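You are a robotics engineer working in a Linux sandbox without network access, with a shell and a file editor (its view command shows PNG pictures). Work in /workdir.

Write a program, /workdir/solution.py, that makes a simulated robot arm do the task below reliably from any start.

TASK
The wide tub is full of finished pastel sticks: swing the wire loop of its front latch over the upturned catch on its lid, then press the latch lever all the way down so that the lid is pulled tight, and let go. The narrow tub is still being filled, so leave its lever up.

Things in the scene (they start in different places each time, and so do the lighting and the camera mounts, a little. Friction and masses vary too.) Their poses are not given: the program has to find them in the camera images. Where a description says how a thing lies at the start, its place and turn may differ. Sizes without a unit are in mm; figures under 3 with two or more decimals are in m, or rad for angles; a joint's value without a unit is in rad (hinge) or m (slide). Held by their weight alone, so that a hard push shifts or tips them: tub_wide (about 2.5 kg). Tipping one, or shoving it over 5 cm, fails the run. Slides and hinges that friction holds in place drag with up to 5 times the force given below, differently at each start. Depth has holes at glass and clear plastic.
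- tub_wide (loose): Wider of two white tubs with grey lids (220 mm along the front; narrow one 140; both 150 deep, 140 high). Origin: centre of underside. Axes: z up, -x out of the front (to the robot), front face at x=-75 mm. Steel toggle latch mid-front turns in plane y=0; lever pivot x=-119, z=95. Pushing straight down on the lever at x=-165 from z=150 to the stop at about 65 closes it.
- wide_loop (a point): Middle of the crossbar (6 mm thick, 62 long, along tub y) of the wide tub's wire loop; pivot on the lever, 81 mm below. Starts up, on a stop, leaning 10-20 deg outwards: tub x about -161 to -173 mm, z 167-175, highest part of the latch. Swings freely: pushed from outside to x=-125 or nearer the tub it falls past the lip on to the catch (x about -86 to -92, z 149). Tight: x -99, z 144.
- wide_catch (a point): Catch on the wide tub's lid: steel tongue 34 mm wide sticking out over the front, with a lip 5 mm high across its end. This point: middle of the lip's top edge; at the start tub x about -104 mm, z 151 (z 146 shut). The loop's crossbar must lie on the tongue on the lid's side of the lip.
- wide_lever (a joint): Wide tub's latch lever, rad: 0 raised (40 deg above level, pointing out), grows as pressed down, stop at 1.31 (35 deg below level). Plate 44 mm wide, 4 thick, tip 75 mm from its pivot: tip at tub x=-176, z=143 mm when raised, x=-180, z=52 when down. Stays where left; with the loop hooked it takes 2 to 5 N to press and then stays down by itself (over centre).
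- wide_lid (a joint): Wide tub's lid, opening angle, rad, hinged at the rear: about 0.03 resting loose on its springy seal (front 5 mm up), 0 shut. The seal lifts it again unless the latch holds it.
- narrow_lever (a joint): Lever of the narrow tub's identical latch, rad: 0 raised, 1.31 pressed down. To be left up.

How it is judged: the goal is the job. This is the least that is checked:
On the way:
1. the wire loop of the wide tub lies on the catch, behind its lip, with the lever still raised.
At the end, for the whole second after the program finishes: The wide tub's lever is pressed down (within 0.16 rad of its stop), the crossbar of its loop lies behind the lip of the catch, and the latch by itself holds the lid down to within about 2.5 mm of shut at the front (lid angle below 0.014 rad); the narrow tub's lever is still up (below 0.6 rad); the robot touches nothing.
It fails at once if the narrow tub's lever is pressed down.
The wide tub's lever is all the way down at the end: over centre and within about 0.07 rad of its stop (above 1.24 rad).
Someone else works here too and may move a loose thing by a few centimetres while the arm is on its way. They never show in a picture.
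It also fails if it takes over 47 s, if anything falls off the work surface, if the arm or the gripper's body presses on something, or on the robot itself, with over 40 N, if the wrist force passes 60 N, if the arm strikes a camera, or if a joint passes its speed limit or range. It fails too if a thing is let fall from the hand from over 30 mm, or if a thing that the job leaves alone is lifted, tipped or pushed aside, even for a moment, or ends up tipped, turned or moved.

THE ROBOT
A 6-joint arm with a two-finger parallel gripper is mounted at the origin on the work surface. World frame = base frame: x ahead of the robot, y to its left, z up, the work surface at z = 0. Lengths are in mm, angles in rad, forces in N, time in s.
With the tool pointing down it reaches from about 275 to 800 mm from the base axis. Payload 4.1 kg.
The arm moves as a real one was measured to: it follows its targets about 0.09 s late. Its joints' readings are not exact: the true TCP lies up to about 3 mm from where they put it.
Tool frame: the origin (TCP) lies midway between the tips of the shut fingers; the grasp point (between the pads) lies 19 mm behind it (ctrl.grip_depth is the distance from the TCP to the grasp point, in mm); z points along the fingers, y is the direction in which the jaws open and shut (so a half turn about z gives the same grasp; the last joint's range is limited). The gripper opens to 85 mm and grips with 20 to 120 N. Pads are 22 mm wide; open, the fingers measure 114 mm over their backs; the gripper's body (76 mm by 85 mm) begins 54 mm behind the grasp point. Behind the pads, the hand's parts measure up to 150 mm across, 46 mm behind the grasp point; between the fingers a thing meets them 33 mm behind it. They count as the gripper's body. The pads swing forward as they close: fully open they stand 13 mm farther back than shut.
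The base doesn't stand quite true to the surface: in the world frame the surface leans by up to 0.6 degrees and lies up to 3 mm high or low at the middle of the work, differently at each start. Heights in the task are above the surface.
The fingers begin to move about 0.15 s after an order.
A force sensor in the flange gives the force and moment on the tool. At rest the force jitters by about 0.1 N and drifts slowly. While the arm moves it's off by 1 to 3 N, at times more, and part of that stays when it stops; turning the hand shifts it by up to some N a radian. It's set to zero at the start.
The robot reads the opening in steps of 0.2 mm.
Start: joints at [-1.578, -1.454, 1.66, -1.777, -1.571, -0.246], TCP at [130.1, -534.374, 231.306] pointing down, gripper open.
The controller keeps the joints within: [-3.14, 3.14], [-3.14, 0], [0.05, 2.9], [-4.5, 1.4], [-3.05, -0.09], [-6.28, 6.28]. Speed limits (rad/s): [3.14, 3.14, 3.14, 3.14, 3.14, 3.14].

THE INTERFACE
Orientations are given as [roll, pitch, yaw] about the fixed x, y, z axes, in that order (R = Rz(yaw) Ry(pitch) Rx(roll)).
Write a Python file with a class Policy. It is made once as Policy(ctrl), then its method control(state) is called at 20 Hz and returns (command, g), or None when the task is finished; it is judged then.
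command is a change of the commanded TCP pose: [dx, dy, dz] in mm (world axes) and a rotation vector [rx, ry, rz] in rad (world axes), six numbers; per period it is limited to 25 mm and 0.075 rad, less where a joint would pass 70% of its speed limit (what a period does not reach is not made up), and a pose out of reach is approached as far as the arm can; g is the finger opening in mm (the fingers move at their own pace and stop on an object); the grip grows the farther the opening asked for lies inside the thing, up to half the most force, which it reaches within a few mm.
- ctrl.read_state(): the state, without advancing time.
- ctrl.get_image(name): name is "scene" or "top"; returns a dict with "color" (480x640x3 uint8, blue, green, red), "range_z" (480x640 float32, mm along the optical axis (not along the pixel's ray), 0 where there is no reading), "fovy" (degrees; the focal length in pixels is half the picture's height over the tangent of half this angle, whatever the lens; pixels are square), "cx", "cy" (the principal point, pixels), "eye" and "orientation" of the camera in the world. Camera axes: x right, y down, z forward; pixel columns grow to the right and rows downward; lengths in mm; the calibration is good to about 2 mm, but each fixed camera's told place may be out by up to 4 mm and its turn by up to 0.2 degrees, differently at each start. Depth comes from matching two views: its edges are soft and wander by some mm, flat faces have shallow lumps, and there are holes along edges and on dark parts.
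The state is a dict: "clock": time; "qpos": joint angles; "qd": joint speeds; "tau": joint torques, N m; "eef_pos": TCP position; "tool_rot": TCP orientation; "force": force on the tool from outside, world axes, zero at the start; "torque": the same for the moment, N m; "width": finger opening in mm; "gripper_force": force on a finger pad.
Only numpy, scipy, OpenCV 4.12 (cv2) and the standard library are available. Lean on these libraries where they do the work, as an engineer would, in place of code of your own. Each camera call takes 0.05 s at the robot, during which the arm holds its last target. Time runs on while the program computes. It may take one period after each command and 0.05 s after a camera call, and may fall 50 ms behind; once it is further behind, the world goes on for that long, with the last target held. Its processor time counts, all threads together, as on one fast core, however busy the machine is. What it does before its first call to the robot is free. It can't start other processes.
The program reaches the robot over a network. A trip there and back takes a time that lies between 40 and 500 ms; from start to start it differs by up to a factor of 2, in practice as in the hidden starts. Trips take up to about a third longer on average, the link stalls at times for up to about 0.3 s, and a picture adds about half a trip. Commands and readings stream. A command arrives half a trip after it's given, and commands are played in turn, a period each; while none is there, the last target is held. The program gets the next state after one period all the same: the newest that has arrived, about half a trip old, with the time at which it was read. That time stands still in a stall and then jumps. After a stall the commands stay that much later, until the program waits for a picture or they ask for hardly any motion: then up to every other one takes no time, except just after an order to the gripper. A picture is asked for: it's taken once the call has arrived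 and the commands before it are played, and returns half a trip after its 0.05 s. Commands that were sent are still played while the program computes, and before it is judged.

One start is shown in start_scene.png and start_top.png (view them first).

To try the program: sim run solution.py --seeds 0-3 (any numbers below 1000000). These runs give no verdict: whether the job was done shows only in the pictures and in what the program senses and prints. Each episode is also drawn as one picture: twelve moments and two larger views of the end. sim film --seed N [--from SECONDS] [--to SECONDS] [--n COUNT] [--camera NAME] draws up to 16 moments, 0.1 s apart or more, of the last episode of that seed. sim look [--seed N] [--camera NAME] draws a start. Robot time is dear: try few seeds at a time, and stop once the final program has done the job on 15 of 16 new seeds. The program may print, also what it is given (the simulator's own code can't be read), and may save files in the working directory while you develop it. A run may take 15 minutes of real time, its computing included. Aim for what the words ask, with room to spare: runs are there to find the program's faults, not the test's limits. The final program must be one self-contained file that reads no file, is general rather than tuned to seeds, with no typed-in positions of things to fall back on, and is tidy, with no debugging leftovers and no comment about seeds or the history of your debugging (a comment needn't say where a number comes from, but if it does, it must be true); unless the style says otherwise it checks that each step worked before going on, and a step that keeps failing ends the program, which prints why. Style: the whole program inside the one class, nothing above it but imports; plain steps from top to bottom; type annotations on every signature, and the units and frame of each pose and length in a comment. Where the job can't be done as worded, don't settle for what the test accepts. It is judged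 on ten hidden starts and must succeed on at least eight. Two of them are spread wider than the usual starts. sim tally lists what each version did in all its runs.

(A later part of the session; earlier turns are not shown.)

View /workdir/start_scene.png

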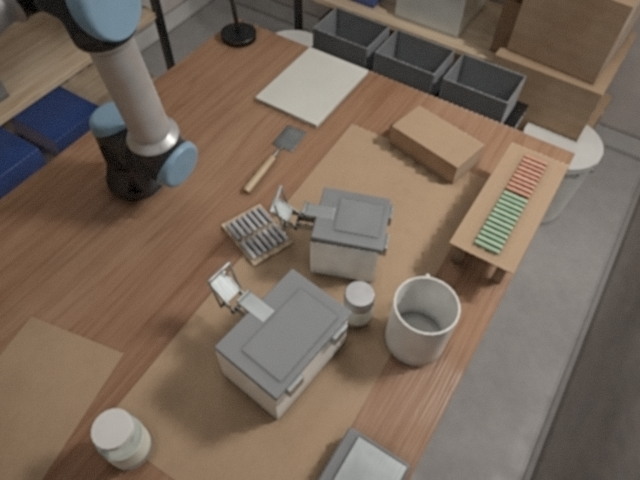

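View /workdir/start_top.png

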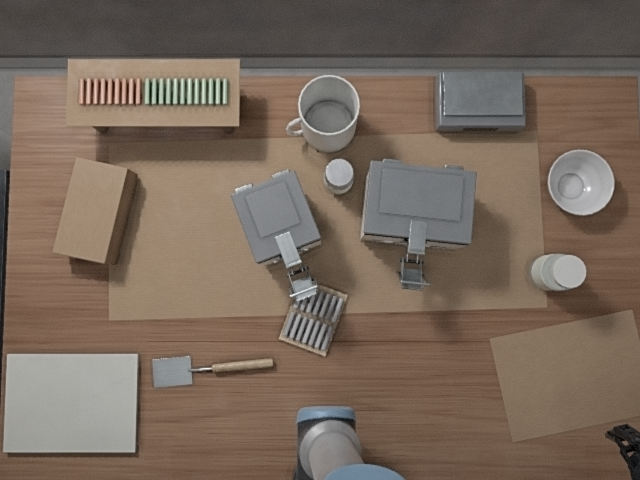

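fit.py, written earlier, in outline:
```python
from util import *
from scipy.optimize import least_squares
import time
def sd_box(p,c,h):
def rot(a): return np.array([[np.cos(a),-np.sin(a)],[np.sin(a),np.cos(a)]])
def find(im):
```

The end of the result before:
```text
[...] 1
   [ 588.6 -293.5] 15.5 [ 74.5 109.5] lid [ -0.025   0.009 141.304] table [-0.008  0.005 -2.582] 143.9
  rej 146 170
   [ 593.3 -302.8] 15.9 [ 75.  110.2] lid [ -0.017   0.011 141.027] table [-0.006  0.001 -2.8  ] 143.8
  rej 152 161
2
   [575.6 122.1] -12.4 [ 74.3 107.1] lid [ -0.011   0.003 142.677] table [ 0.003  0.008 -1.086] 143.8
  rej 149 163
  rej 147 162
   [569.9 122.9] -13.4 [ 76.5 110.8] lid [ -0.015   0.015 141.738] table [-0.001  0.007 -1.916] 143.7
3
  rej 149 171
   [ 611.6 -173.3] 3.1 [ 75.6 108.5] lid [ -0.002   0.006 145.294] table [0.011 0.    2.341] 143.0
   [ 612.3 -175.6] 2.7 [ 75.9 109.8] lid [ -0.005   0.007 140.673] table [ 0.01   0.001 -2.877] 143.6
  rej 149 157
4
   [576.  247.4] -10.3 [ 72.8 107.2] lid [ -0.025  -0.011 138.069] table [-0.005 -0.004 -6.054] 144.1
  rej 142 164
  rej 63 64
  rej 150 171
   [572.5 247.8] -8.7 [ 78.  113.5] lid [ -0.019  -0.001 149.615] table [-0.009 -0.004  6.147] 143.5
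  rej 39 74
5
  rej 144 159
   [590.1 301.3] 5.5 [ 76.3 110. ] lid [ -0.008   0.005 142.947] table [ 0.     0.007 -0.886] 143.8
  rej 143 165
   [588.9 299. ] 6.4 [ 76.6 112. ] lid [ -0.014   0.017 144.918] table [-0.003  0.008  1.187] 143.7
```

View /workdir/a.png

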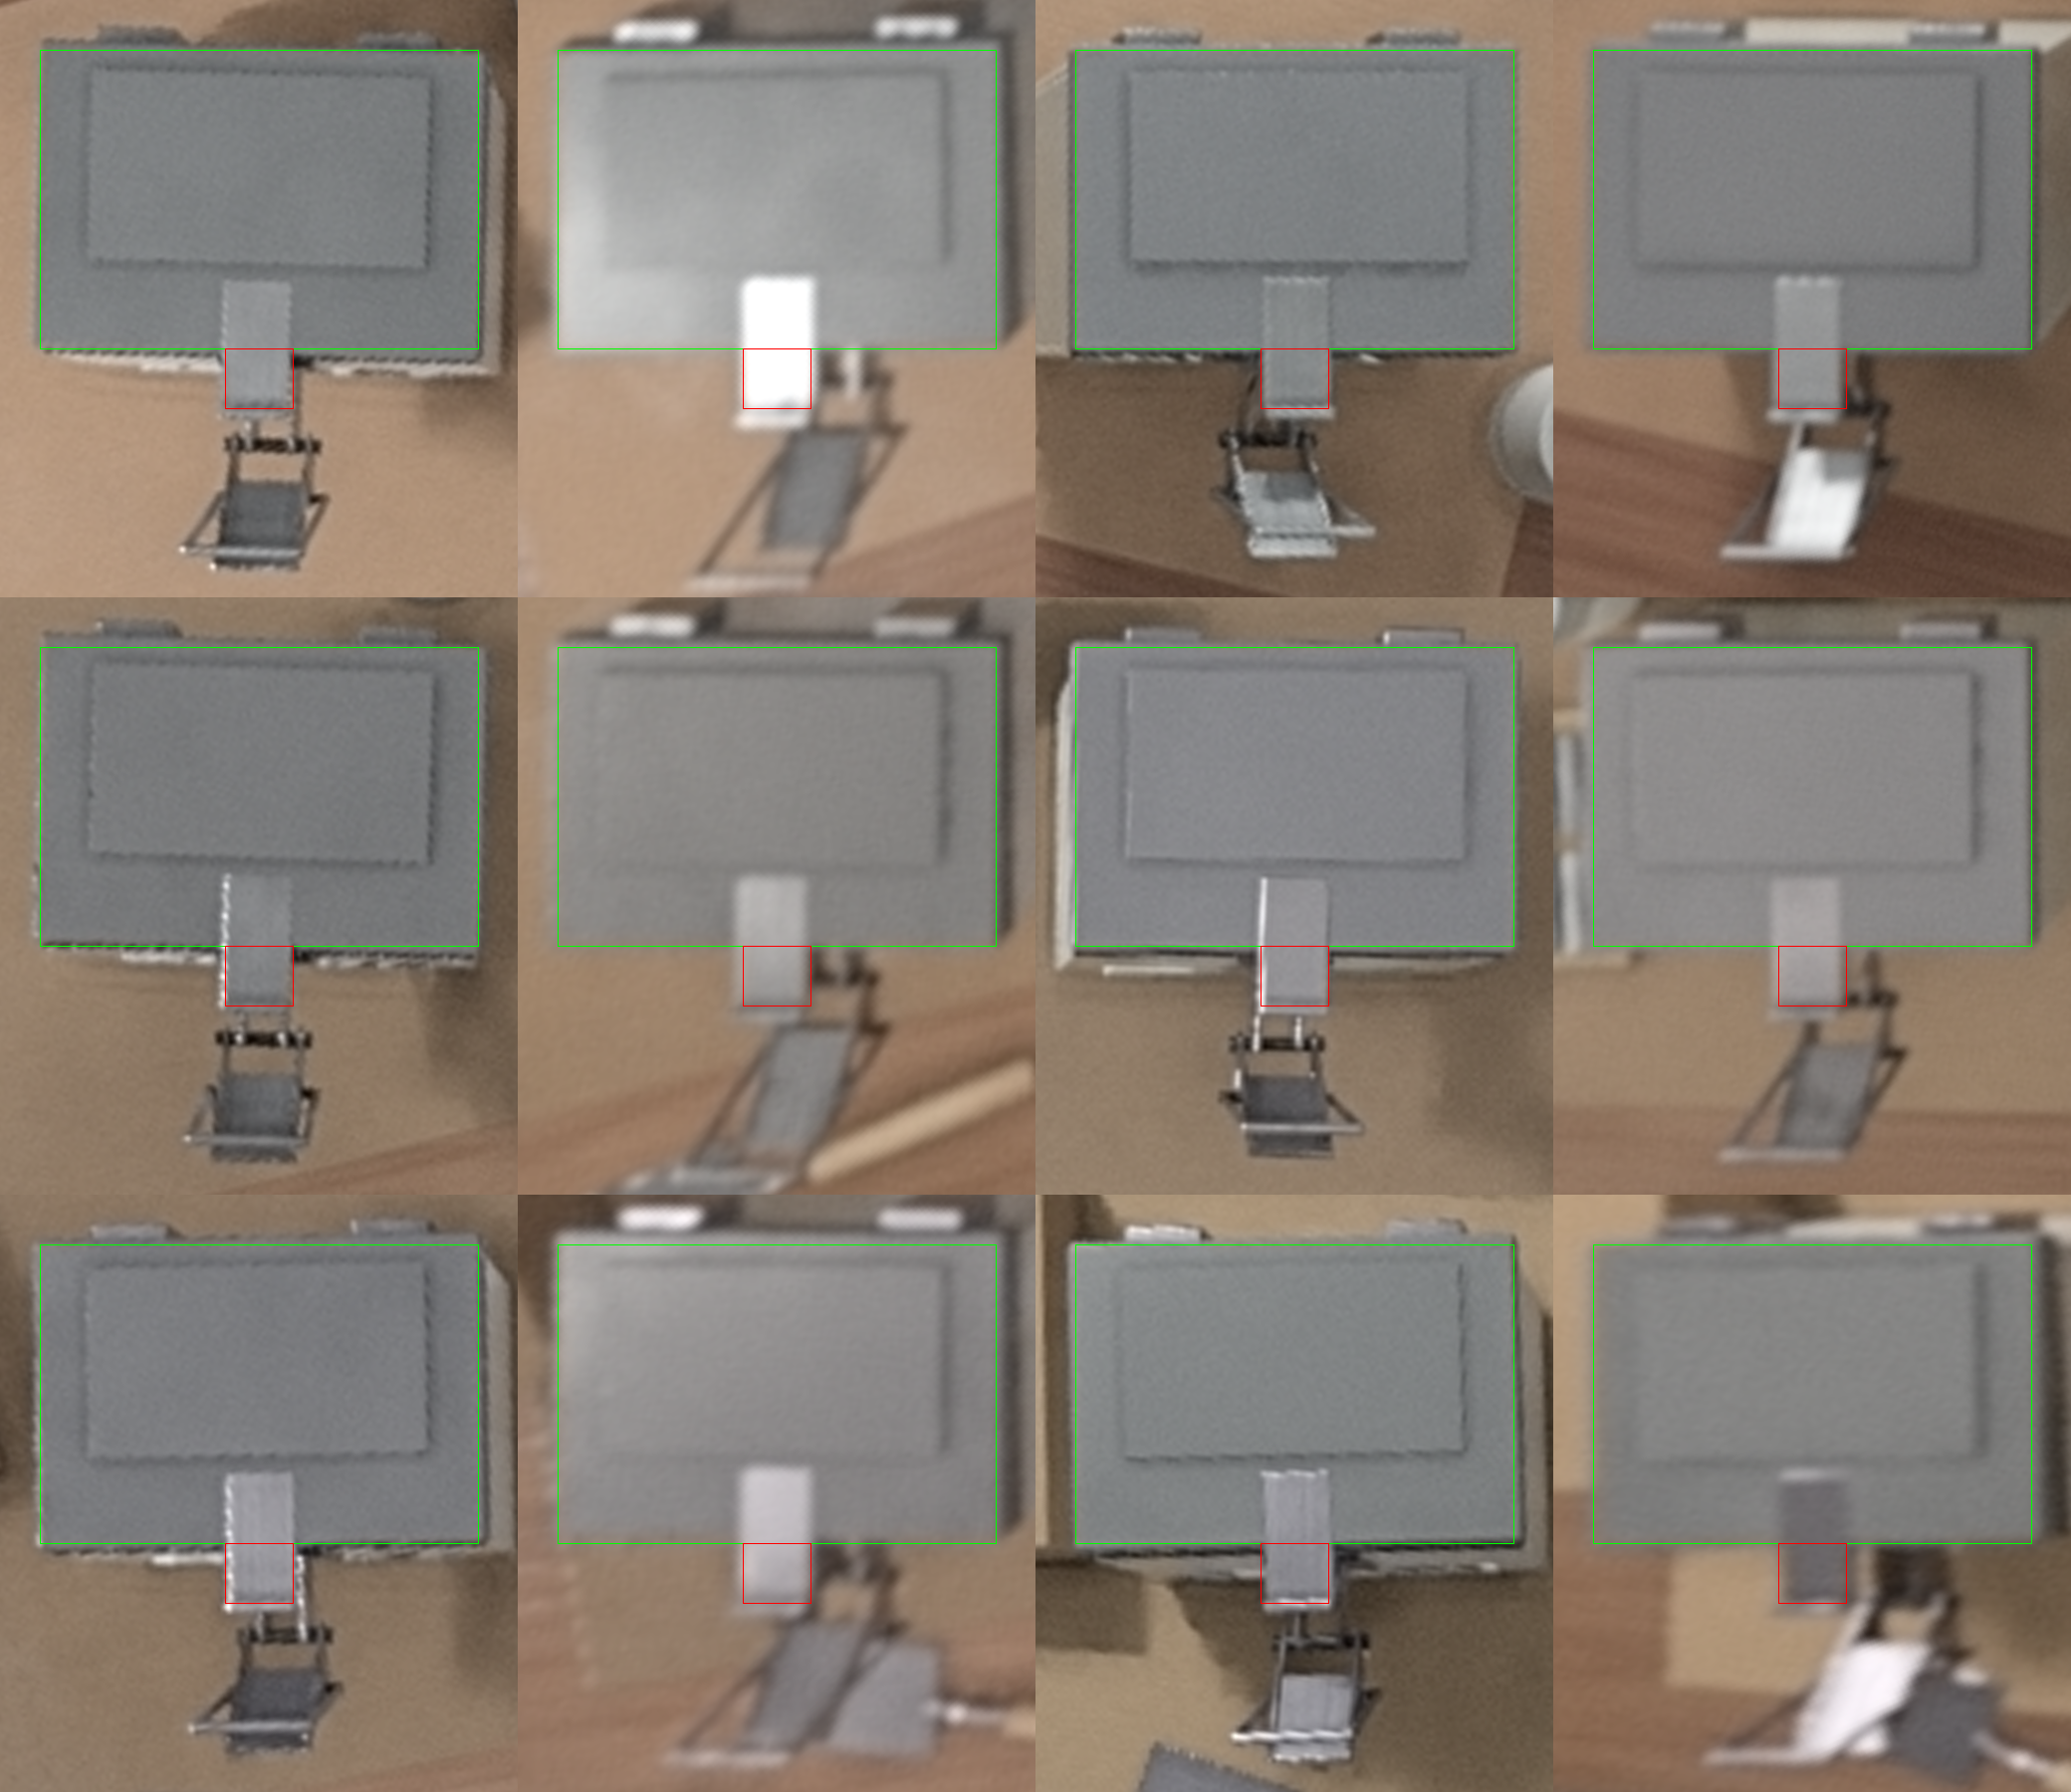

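```bash
cd /workdir; cat > exp.py <<'E'
import numpy as np, cv2, pickle
from scipy.optimize import least_squares
from scipy.spatial.transform import Rotation as R
E
sed -n '/^def cloud/,/return P/p' util.py >> exp.py; sed -n '/^def sd_box/,/return out/p' fit.py >> exp.py
cat >> exp.py <<'E'
class Policy:
    def __init__(s,c):
        s.c=c; s.g=s.run(); s.log=[]; s.ims={}; s.ph=''
    def control(s,st):
        s.st=st
        r=next(s.g,None)
        s.log.append((s.ph,st,s.p.copy()))
        if r is None: pickle.dump((s.log,s.ims,s.q),open('data/e_%.3f.pkl'%s.ims['start'][0]['eye'][0],'wb'))
        return r
    def look(s,n,fit=True):
        s.ims[n]=[s.c.get_image(k) for k in('top','scene')]; print(n,s.st['clock'])
        qs=[]
        for im in s.ims[n]:
            try: qs.append(find(im)[0][:3])
            except Exception as e: print('none')
        if fit: s.q=np.mean(qs,0)
    def W(s,x,z,y=0): return np.r_[s.q[:2]+rot(s.q[2])@[x,y],z]
    def step(s,p,yaw):
        d=np.r_[p-s.p,0,0,yaw-s.yaw]; s.p=p; s.yaw=yaw; return d,0.
    def move(s,p,v,polar=False,yaw=None):
        a=s.p.copy(); y0=s.yaw; yaw=s.q[2] if yaw is None else yaw
        n=max(6,int(np.linalg.norm(p-a)/v*20*1.57))
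        if polar: a,p=[np.array([np.hypot(*w[:2]),np.arctan2(w[1],w[0]),w[2]]) for w in(a,p)]
        for i in range(1,n+1):
            t=.5-.5*np.cos(np.pi*i/n); w=a+(p-a)*t
            if polar: w=np.array([w[0]*np.cos(w[1]),w[0]*np.sin(w[1]),w[2]])
            yield s.step(w,y0+(yaw-y0)*t)
    def wait(s,n):
        for i in range(n): yield s.step(s.p,s.yaw)
    def aside(s):
        p=s.W(-205,230); a=0.6*np.sign(p[1]); p[:2]=rot(a)@p[:2]
        yield from s.move(p,350,True); yield from s.wait(3)
    def run(s):
        s.p=s.st['eef_pos'].copy(); s.yaw=s.st['tool_rot'][2]
        s.look('start')
        yield from s.move(s.W(-205,230),400,True); yield from s.wait(5)
        s.look('hover')
        yield from s.move(s.W(-205,230),100)
        yield from s.move(s.W(-205,157),120); yield from s.wait(5)
        s.look('low',False); s.ph='push'
        yield from s.move(s.W(-131,157),60); yield from s.wait(5)
        s.ph=''
        yield from s.move(s.W(-168,170),100); yield from s.wait(3)
        s.look('pushed',False)
        yield from s.move(s.W(-205,230),150)
        yield from s.aside(); s.look('hooked',False)
        yield from s.move(s.W(-168,230),350,True)
        yield from s.move(s.W(-168,158),150); yield from s.wait(8)
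        s.ph='press'; f0=s.st['force'].copy()
        while s.p[2]>56:
            f=s.st['force']-f0
            if f[2]>(11 if s.p[2]<85 else 18): break
            yield s.step(s.p-[0,0,1.25 if s.p[2]>85 else .35],s.yaw)
        yield from s.wait(6)
        print('stop',s.p,s.st['force']-f0)
        s.ph='up'
        yield from s.move(s.W(-175,100),60)
        yield from s.move(s.W(-205,230),150)
        yield from s.aside(); s.look('end',False)
E
sim run exp.py --seeds 0-1; ls pics data
```

```text
seed 0: ran (25.37 s, 0.27 s of it while the program computed)
  peaks (forces smoothed over 0.04 s; joint_speed as a share of its limit): {'wrist_N': 31.54, 'joint_speed': 0.28}
  printed:
    start 0.0
       [627.5 189.3] -15.3 [ 75.7 110.2] lid [-1.80000e-02  1.40000e-02  1.47978e+02] table [-2.00e-03  5.00e-03  3.64e+00] 144.3
      rej 147 168
      rej 61 71
      rej 154 168
       [621.7 186.9] -17.5 [ 77.7 111.3] lid [ 8.00000e-03 -7.00000e-03  1.53367e+02] table [-3.000e-03  2.000e-03  9.576e+00] 143.8
    hover 3.9333
       [628.3 190.2] -16.5 [ 76.4 109.9] lid [-1.10000e-02  1.60000e-02  1.47129e+02] table [-2.000e-03  6.000e-03  3.598e+00] 143.5
      rej 149 172
      rej 60 64
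      rej 154 171
       [621.1 188.6] -15.9 [ 78.9 111.6] lid [-2.0000e-02 -4.0000e-03  1.5378e+02] table [-2.000e-03  3.000e-03  9.452e+00] 144.3
    low 5.9333
       [628.3 190.2] -16.1 [ 76.7 110.3] lid [-9.00000e-03  1.20000e-02  1.47741e+02] table [-0.004  0.006  3.675] 144.1
      rej 148 172
      rej 64 70
      rej 151 171
       [621.9 188.3] -16.1 [ 78.5 112. ] lid [-1.30000e-02 -1.20000e-02  1.53686e+02] table [-3.000e-03  3.000e-03  9.708e+00] 144.0
    pushed 9.3
       [628.  189.4] -16.1 [ 77.1 109.3] lid [-1.30000e-02  1.30000e-02  1.47554e+02] table [-1.000e-03  7.000e-03  3.739e+00] 143.8
      rej 146 170
      rej 61 67
      rej 151 170
       [620.7 188. ] -15.7 [ 78.3 110.6] lid [-2.3000e-02 -5.0000e-03  1.5367e+02] table [-2.000e-03  2.000e-03  9.504e+00] 144.2
    hooked 12.025
       [627.7 189.6] -16.5 [ 76.6 109.7] lid [-6.00000e-03  1.40000e-02  1.47586e+02] table [-2.000e-03  6.000e-03  3.657e+00] 143.9
      rej 147 173
      rej 61 68
      rej 154 169
       [622.2 189.3] -17.0 [ 77.8 112.2] lid [-1.30000e-02 -6.00000e-03  1.53402e+02] table [-2.000e-03  2.000e-03  9.529e+00] 143.9
    stop [463.36156904 236.30291209  73.75      ] [-11.91865698  -0.93831403  29.03912189]
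    end 23.4
       [627.9 189.1] -16.6 [ 76.  108.9] lid [2.10000e-02 1.70000e-02 1.45436e+02] table [-2.00e-03  7.00e-03  3.72e+00] 141.7
      rej 148 170
      rej 63 72
      rej 153 168
       [621.9 186.4] -17.5 [ 76.9 110.6] lid [ 1.60000e-02 -1.10000e-02  1.51493e+02] table [-2.000e-03  3.000e-03  9.505e+00] 142.0
seed 1: ran (23.58 s, 0.22 s of it while the program computed)
  peaks (forces smoothed over 0.04 s; joint_speed as a share of its limit): {'wrist_N': 22.9, 'joint_speed': 0.29}
  printed:
    start 0.0
       [ 588.6 -293.5] 15.5 [ 74.5 109.5] lid [-2.50000e-02  9.00000e-03  1.41304e+02] table [-0.008  0.005 -2.582] 143.9
      rej 146 170
       [ 593.3 -302.8] 15.9 [ 75.  110.2] lid [-1.70000e-02  1.10000e-02  1.41027e+02] table [-6.0e-03  1.0e-03 -2.8e+00] 143.8
      rej 152 161
    hover 1.9
       [ 588.1 -294.2] 16.6 [ 74.1 109. ] lid [-2.30000e-02  3.00000e-03  1.41249e+02] table [-0.008  0.006 -2.627] 143.9
      rej 148 169
       [ 592.8 -303.5] 15.3 [ 75.6 109.3] lid [-1.60000e-02  9.00000e-03  1.40664e+02] table [-6.000e-03  2.000e-03 -2.555e+00] 143.2
      rej 158 159
    low 3.85
       [ 588.6 -293.5] 16.2 [ 73.6 108.7] lid [-2.50000e-02  6.00000e-03  1.41388e+02] table [-0.008  0.006 -2.631] 144.0
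      rej 146 172
       [ 592.6 -302.6] 16.0 [ 75.9 110.5] lid [-1.50000e-02  1.60000e-02  1.41165e+02] table [-0.007  0.003 -2.646] 143.8
      rej 151 161
    pushed 7.15
       [ 588.7 -293.3] 15.9 [ 73.8 109.7] lid [-2.10000e-02  1.00000e-02  1.41425e+02] table [-0.008  0.006 -2.441] 143.9
      rej 146 167
       [ 592.8 -303.3] 16.1 [ 75.6 110.2] lid [-1.70000e-02  1.80000e-02  1.41301e+02] table [-6.000e-03  2.000e-03 -2.631e+00] 143.9
      rej 152 155
    hooked 9.825
       [ 588.5 -293.8] 16.3 [ 74.4 109. ] lid [-2.50000e-02  1.10000e-02  1.41418e+02] table [-0.007  0.007 -2.582] 144.0
      rej 146 170
       [ 593.1 -303.1] 15.7 [ 75.2 110. ] lid [-1.6000e-02  1.6000e-02  1.4098e+02] table [-6.000e-03  2.000e-03 -2.718e+00] 143.7
      rej 152 157
    stop [ 428.91954994 -345.01428872   70.95      ] [-4.49549424  5.42692214 21.80831629]
    end 21.725
       [ 588.2 -293.1] 16.0 [ 74.3 108.7] lid [6.00000e-03 5.00000e-03 1.39696e+02] table [-0.008  0.006 -2.44 ] 142.1
      rej 147 169
       [ 593.5 -303.6] 15.6 [ 74.7 108.9] lid [7.00000e-03 1.20000e-02 1.39273e+02] table [-6.000e-03  2.000e-03 -2.839e+00] 142.1
      rej 151 160
seed 0 drawn, picture: /workdir/pics/film_8_0.png
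seed 1 drawn, picture: /workdir/pics/film_8_1.png
2 run
data:
e_432.670.pkl
e_437.274.pkl
s0.pkl
s1.pkl
s2.pkl
s3.pkl
s4.pkl
s5.pkl

pics:
film_8_0.png
film_8_1.png
```

```bash
cd /workdir; cat > an.py <<'E'
from fit import *
np.set_printoptions(suppress=True,precision=1)
rows=[]
for t in('437.274','432.670'):
    log,ims,q=pickle.load(open(f'data/e_{t}.pkl','rb'))
    for i,(ph,st,p) in enumerate(log):
        if (ph in('push','press') and (i%3==0 or p[2]<78)) or (ph=='up' and p[2]<85):
            f=st['force']; print(ph,round(st['clock'],2),round(p[2],1),np.r_[(st['eef_pos'][:2]-q[:2])@rot(q[2]),st['eef_pos'][2]],np.r_[f[:2]@rot(q[2]),f[2]],st['width'],round(st['gripper_force'],1))
    for k in(0,1):
        r=[];r2=[]
        qq,z=find(ims['start'][k])
        for n in ims:
            im=ims[n][k]; r.append(rect(im,qq,z,im['color'])[280:,100:420]); r2.append(rect(im,qq,z,hm(cloud(im),z-144+40,z+30))[280:,100:420])
        rows+=[np.hstack(r),np.hstack(r2)]
    cv2.imwrite(f'a{t[:3]}.png',np.vstack(rows[-4:]))
E
python an.py
```

View /workdir/pics/film_8_0.png

View /workdir/a437.png

View /workdir/a432.png

```text
push 6.5 157.0 [-205.   -0.  157.] [-4.5 -2.6 -0.2] 0.0 0.0
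push 6.67 157.0 [-204.8   -0.   157. ] [-4.6 -2.9 -0.3] 0.0 0.0
push 6.81 157.0 [-203.3   -0.   157. ] [-5.2 -3.1 -0.5] 0.0 0.0
push 6.97 157.0 [-199.3   -0.   157. ] [-5.7 -3.3 -0.1] 0.0 0.0
push 7.12 157.0 [-193.5    0.   157. ] [-5.6 -2.6  0.1] 0.0 0.0
push 7.27 157.0 [-186.2    0.   157. ] [-5.5 -2.5 -0.4] 0.0 0.1
push 7.41 157.0 [-178.3   -0.   157. ] [-5.3 -3.2 -0.1] 0.0 0.0
push 7.55 157.0 [-169.7    0.   157. ] [-4.8 -2.4 -0.1] 0.0 0.0
push 7.71 157.0 [-160.1    0.   157. ] [-5.2 -2.6 -0.6] 0.0 0.0
push 7.86 157.0 [-151.5    0.   157. ] [-4.3 -3.   0.4] 0.0 0.0
push 8.0 157.0 [-144.3   -0.   157. ] [-5.3 -3.2  0.1] 0.0 0.0
push 8.16 157.0 [-137.8   -0.   157. ] [-4.9 -3.1 -0.3] 0.0 0.0
push 8.31 157.0 [-133.5   -0.   157. ] [-5.4 -3.5  0.4] 0.0 0.0
push 8.46 157.0 [-131.3   -0.   157. ] [-5.1 -3.2  0.2] 0.0 0.0
press 15.25 154.2 [-168.   -0.  158.] [-5.  -3.   0.3] 0.0 0.0
press 15.39 150.5 [-167.9    0.   157.2] [-4.9 -3.5  0.1] 0.0 0.0
press 15.53 146.8 [-168.     0.   153.7] [-5.1 -3.7 -0.3] 0.0 0.0
press 15.69 143.0 [-168.     0.   149.8] [-4.1 -2.8 -0.3] 0.0 0.0
press 15.83 139.2 [-168.    -0.   146.2] [-5.  -2.9  0. ] 0.0 0.0
press 15.99 135.5 [-168.     0.   142.3] [-5.4 -2.7  0.1] 0.0 0.0
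press 16.14 131.8 [-168.    -0.   138.5] [-4.9 -2.8  0. ] 0.0 0.0
press 16.28 128.0 [-168.    0.  135.] [-5.5 -3.1  1.4] 0.0 0.5
press 16.4 124.2 [-168.     0.   132.2] [-5.9 -3.7  1.6] 0.0 0.6
press 16.57 120.5 [-168.    0.  128.] [-5.  -2.5  1.3] 0.0 0.6
press 16.73 116.8 [-168.    0.  124.] [-5.7 -2.5  1.6] 0.0 0.6
press 16.89 113.0 [-168.     0.   120.1] [-4.6 -3.3  1.6] 0.0 0.6
press 17.03 109.2 [-168.     0.   116.5] [-5.5 -3.3  2.4] 0.0 0.6
press 17.2 105.5 [-168.     0.   112.3] [-5.8 -3.3  1.8] 0.0 0.8
press 17.35 101.8 [-168.     0.1  108.6] [-6.2 -3.4  2.1] -0.0 1.0
press 17.49 98.0 [-168.1    0.1  105.1] [-6.8 -4.2  2. ] -0.0 1.2
press 17.62 94.2 [-168.1    0.1  101.7] [-8.1 -3.4  2.3] -0.0 1.7
press 17.79 90.5 [-168.1    0.1   97.6] [-7.6 -2.8  3.5] -0.0 1.8
press 17.94 86.8 [-167.8    0.1   94. ] [-4.4 -2.6  3.7] -0.0 1.7
press 18.08 83.9 [-167.6    0.1   90.6] [-2.4 -2.3  3.8] -0.0 1.4
press 18.24 82.9 [-167.6    0.1   86.6] [-4.1 -3.8  2.5] -0.0 1.2
press 18.38 81.8 [-167.8    0.1   84.2] [-3.9 -3.4  2.6] -0.0 0.9
press 18.52 80.8 [-167.8    0.1   83.1] [-3.7 -3.7  2.7] -0.0 0.9
press 18.68 79.7 [-167.8    0.1   82.3] [-4.3 -3.2  2.6] -0.0 0.8
press 18.85 78.7 [-167.8    0.1   81.1] [-4.2 -3.4  2.1] -0.0 0.7
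press 18.95 78.0 [-167.8    0.1   80.4] [-3.7 -3.4  1.7] -0.0 0.7
press 18.99 77.6 [-167.8    0.1   80.1] [-3.9 -3.7  1.7] -0.0 0.7
press 19.04 77.3 [-167.8    0.1   79.7] [-3.8 -3.7  1.7] -0.0 0.7
press 19.1 76.9 [-167.8    0.    79.3] [-3.6 -3.3  1.8] -0.0 0.7
press 19.14 76.6 [-167.8    0.    79. ] [-4.1 -3.5  1.7] -0.0 0.6
press 19.19 76.2 [-167.8    0.1   78.7] [-4.4 -3.   1.6] -0.0 0.6
press 19.23 75.9 [-167.8    0.1   78.4] [-4.  -2.9  2. ] -0.0 0.6
press 19.28 75.5 [-167.9    0.    78. ] [-4.6 -3.   1.5] -0.0 0.6
press 19.34 75.2 [-167.9    0.    77.6] [-4.6 -3.1  1.1] -0.0 0.6
press 19.39 74.8 [-167.8    0.    77.3] [-4.7 -3.1  1.2] -0.0 0.6
press 19.45 74.5 [-167.9    0.    76.8] [-4.7 -3.2  2.2] -0.0 1.0
press 19.49 74.1 [-167.8    0.1   76.6] [-5.3 -4.   6.2] -0.0 2.9
press 19.54 73.8 [-167.7    0.1   76.5] [-7.1 -4.9 10.5] -0.0 5.0
press 19.58 73.8 [-167.7    0.1   76.4] [-8.3 -5.3 13.8] 0.0 6.8
press 19.65 73.8 [-167.6    0.2   76.1] [-10.8  -6.7  19.6] 0.0 9.7
press 19.69 73.8 [-167.6    0.2   76. ] [-12.2  -7.8  22.9] 0.0 11.5
press 19.74 73.8 [-167.5    0.2   75.8] [-14.6  -8.9  26.5] 0.0 13.5
press 19.79 73.8 [-167.6    0.3   75.6] [-15.5  -7.8  27.9] 0.0 14.3
press 19.84 73.8 [-167.5    0.4   75.4] [-15.9  -7.4  28.9] 0.0 15.0
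up 19.9 74.1 [-167.6    0.5   75.3] [-16.4  -7.4  29. ] 0.0 15.1
up 19.92 75.0 [-167.6    0.5   75.3] [-16.   -7.5  29.1] 0.0 15.1
up 19.99 76.6 [-167.6    0.5   75.3] [-15.9  -7.4  29.2] 0.0 15.1
up 20.03 78.7 [-167.6    0.5   75.3] [-15.9  -7.6  29.2] 0.0 15.1
up 20.1 81.2 [-167.6    0.5   75.4] [-15.5  -7.4  28.3] 0.0 14.5
up 20.14 84.0 [-167.6    0.5   75.5] [-12.7  -6.8  25.2] 0.0 12.6
   [627.5 189.3] -15.3 [ 75.7 110.2] lid [ -0.   0. 148.] table [-0.   0.   3.6] 144.3
  rej 147 168
  rej 61 71
  rej 154 168
   [621.7 186.9] -17.5 [ 77.7 111.3] lid [  0.   -0.  153.4] table [-0.   0.   9.6] 143.8
push 3.85 157.0 [-205.    0.  157.] [ 2.8  5.4 -0.7] 0.0 0.0
push 4.38 157.0 [-205.    0.  157.] [ 2.7  5.4 -0.5] 0.0 0.0
push 4.55 157.0 [-204.1    0.   157. ] [ 2.6  5.2 -0.5] 0.0 0.0
push 4.69 157.0 [-201.3   -0.   157. ] [ 2.1  4.5 -0.3] 0.0 0.0
push 4.84 157.0 [-196.3   -0.   157. ] [2.7 4.5 0.5] 0.0 0.0
push 4.98 157.0 [-190.8    0.   157. ] [1.4 3.6 0.4] 0.0 0.0
push 5.15 157.0 [-182.1   -0.   157. ] [2.6 4.7 0.9] 0.0 0.0
push 5.29 157.0 [-173.8   -0.   157. ] [1.8 4.5 0.1] 0.0 0.0
push 5.45 157.0 [-164.2   -0.   157. ] [1.9 4.  0.1] 0.0 0.0
push 5.59 157.0 [-155.8   -0.   157. ] [ 2.2  5.  -0.1] 0.0 0.0
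push 5.75 157.0 [-147.2   -0.   157. ] [2.7 4.9 0.2] 0.0 0.0
push 5.89 157.0 [-140.7    0.   157. ] [ 2.1  4.9 -0.4] 0.0 0.0
push 6.03 157.0 [-135.7   -0.   157. ] [2.  4.2 0.5] 0.0 0.0
push 6.19 157.0 [-132.1   -0.   157. ] [ 2.1  4.8 -0.3] 0.0 0.0
push 6.34 157.0 [-131.    0.  157.] [ 1.5  5.3 -0.2] 0.0 0.0
press 13.03 154.2 [-168.   -0.  158.] [2.2 5.1 0.7] 0.0 0.0
press 13.18 150.5 [-168.    -0.   156.4] [2.1 4.8 0.7] 0.0 0.0
press 13.32 146.8 [-168.    -0.   152.7] [3.2 4.9 0.3] 0.0 0.0
press 13.47 143.0 [-168.    -0.   148.9] [2.7 4.7 0.8] 0.0 0.0
press 13.62 139.2 [-168.    -0.   145.4] [2.2 4.7 3.3] -0.0 1.4
press 13.75 135.5 [-167.9   -0.3  142.5] [2.2 4.8 6.1] -0.0 2.1
press 13.93 131.8 [-168.    -0.4  138.2] [1.6 4.8 5.6] -0.0 2.2
press 14.05 128.0 [-168.    -0.4  135.1] [1.7 4.2 6.9] -0.0 2.3
press 14.22 124.2 [-168.    -0.4  130.7] [1.3 4.4 7. ] 0.0 2.3
press 14.37 120.5 [-168.1   -0.4  127.2] [-0.2  4.4  6.7] 0.0 2.4
press 14.53 116.8 [-168.1   -0.4  123.2] [-0.3  4.8  6.5] 0.0 2.5
press 14.68 113.0 [-168.2   -0.5  119.5] [-0.5  4.5  6.7] 0.0 2.6
press 14.82 109.2 [-168.2   -0.5  115.9] [-1.6  4.1  7. ] 0.0 2.6
press 14.97 105.5 [-168.3   -0.5  112.2] [-1.6  4.4  7. ] 0.0 2.7
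press 15.12 101.8 [-168.4   -0.5  108.4] [-3.7  3.9  7.7] 0.0 3.0
press 15.28 98.0 [-168.5   -0.5  104.4] [-4.6  5.1  6.6] 0.0 3.3
press 15.42 94.2 [-168.6   -0.5  100.8] [-4.6  4.3  7.8] 0.0 3.5
press 15.53 90.5 [-168.6   -0.5   98. ] [-5.8  5.5  9. ] -0.0 4.6
press 15.72 86.8 [-168.5   -0.5   93.6] [-4.7  5.2  8.8] -0.0 4.7
press 15.88 83.9 [-168.2   -0.5   90.2] [-1.9  4.9  8.6] -0.0 4.6
press 16.02 82.9 [-167.8   -0.5   86.6] [ 2.7  4.9 10. ] -0.0 4.3
press 16.17 81.8 [-167.5   -0.5   84.6] [ 5.6  4.4 10.4] -0.0 4.0
press 16.32 80.8 [-167.3   -0.6   83.5] [ 7.2  4.8 10.9] -0.0 3.9
press 16.48 79.7 [-167.3   -0.5   82.5] [ 6.7  4.6 10.6] 0.0 3.8
press 16.62 78.7 [-167.3   -0.5   81.5] [ 6.9  5.2 10.9] 0.0 3.7
press 16.73 78.0 [-167.3   -0.5   80.7] [ 5.8  5.1 10.7] 0.0 3.7
press 16.77 77.6 [-167.4   -0.5   80.5] [ 5.9  4.7 10.6] 0.0 3.6
press 16.82 77.3 [-167.4   -0.5   80. ] [ 5.   4.8 10.1] 0.0 3.6
press 16.88 76.9 [-167.4   -0.5   79.6] [ 5.6  4.8 10.2] 0.0 3.6
press 16.92 76.6 [-167.4   -0.5   79.4] [ 5.9  4.8 10.4] 0.0 3.6
press 16.97 76.2 [-167.4   -0.5   79. ] [ 4.9  4.8 10.1] 0.0 3.5
press 17.02 75.9 [-167.4   -0.5   78.6] [ 5.5  4.9 10.1] 0.0 3.5
press 17.07 75.5 [-167.5   -0.5   78.3] [4.1 4.8 9.7] 0.0 3.5
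press 17.12 75.2 [-167.5   -0.5   77.9] [ 5.5  5.3 10.2] 0.0 3.4
press 17.17 74.8 [-167.5   -0.5   77.5] [4.2 5.1 9.9] 0.0 3.4
press 17.23 74.5 [-167.5   -0.5   77.1] [5.1 5.6 9.5] 0.0 3.4
press 17.27 74.1 [-167.5   -0.5   76.8] [4.6 5.2 9.6] 0.0 3.4
press 17.32 73.8 [-167.5   -0.5   76.4] [4.  5.2 9.2] 0.0 3.3
press 17.37 73.4 [-167.5   -0.5   76.1] [5.2 4.7 9.1] 0.0 3.3
press 17.41 73.1 [-167.5   -0.5   75.8] [5.2 5.1 9.1] 0.0 3.3
press 17.47 72.7 [-167.5   -0.5   75.4] [5.4 5.1 9.4] 0.0 3.2
press 17.52 72.4 [-167.6   -0.5   75. ] [5.  4.7 9.2] 0.0 3.2
press 17.52 72.0 [-167.6   -0.5   75. ] [5.  4.7 9.2] 0.0 3.2
press 17.62 71.7 [-167.6   -0.5   74.3] [3.7 5.4 8.8] 0.0 3.2
press 17.68 71.3 [-167.6   -0.5   73.9] [3.8 5.3 8.8] 0.0 3.1
press 17.73 71.0 [-167.6   -0.5   73.6] [3.7 5.7 8.7] 0.0 3.1
press 17.77 71.0 [-167.6   -0.5   73.3] [ 4.4  6.5 12.7] 0.0 4.6
press 17.82 71.0 [-167.5   -0.6   73.1] [ 3.7  8.1 16.1] 0.0 6.3
press 17.88 71.0 [-167.5   -0.6   72.9] [ 2.5  9.  18.9] 0.0 7.7
press 17.91 71.0 [-167.5   -0.6   72.7] [ 1.7  9.9 20.5] 0.0 8.5
press 17.97 71.0 [-167.6   -0.7   72.5] [-0.  10.7 21.8] 0.0 9.6
press 18.01 71.0 [-167.7   -0.7   72.4] [-0.5 10.9 22. ] 0.0 9.8
up 18.07 71.3 [-167.7   -0.7   72.4] [-0.6 11.2 22.4] 0.0 9.9
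up 18.12 72.2 [-167.7   -0.7   72.4] [-0.3 10.8 22.3] 0.0 9.8
up 18.18 73.7 [-167.7   -0.7   72.4] [-0.5 10.8 22.2] 0.0 9.8
up 18.23 75.8 [-167.7   -0.7   72.4] [-0.5 11.  22.3] 0.0 9.8
up 18.26 78.2 [-167.7   -0.7   72.4] [-0.  10.7 21.7] 0.0 9.6
up 18.32 81.0 [-167.8   -0.7   72.6] [ 2.1  9.3 18.7] 0.0 7.7
up 18.38 84.0 [-167.8   -0.5   73.4] [3.5 5.1 7.1] 0.0 2.2
   [ 588.6 -293.5] 15.5 [ 74.5 109.5] lid [ -0.    0.  141.3] table [-0.   0.  -2.6] 143.9
  rej 146 170
   [ 593.3 -302.8] 15.9 [ 75.  110.2] lid [ -0.   0. 141.] table [-0.   0.  -2.8] 143.8
  rej 152 161
```

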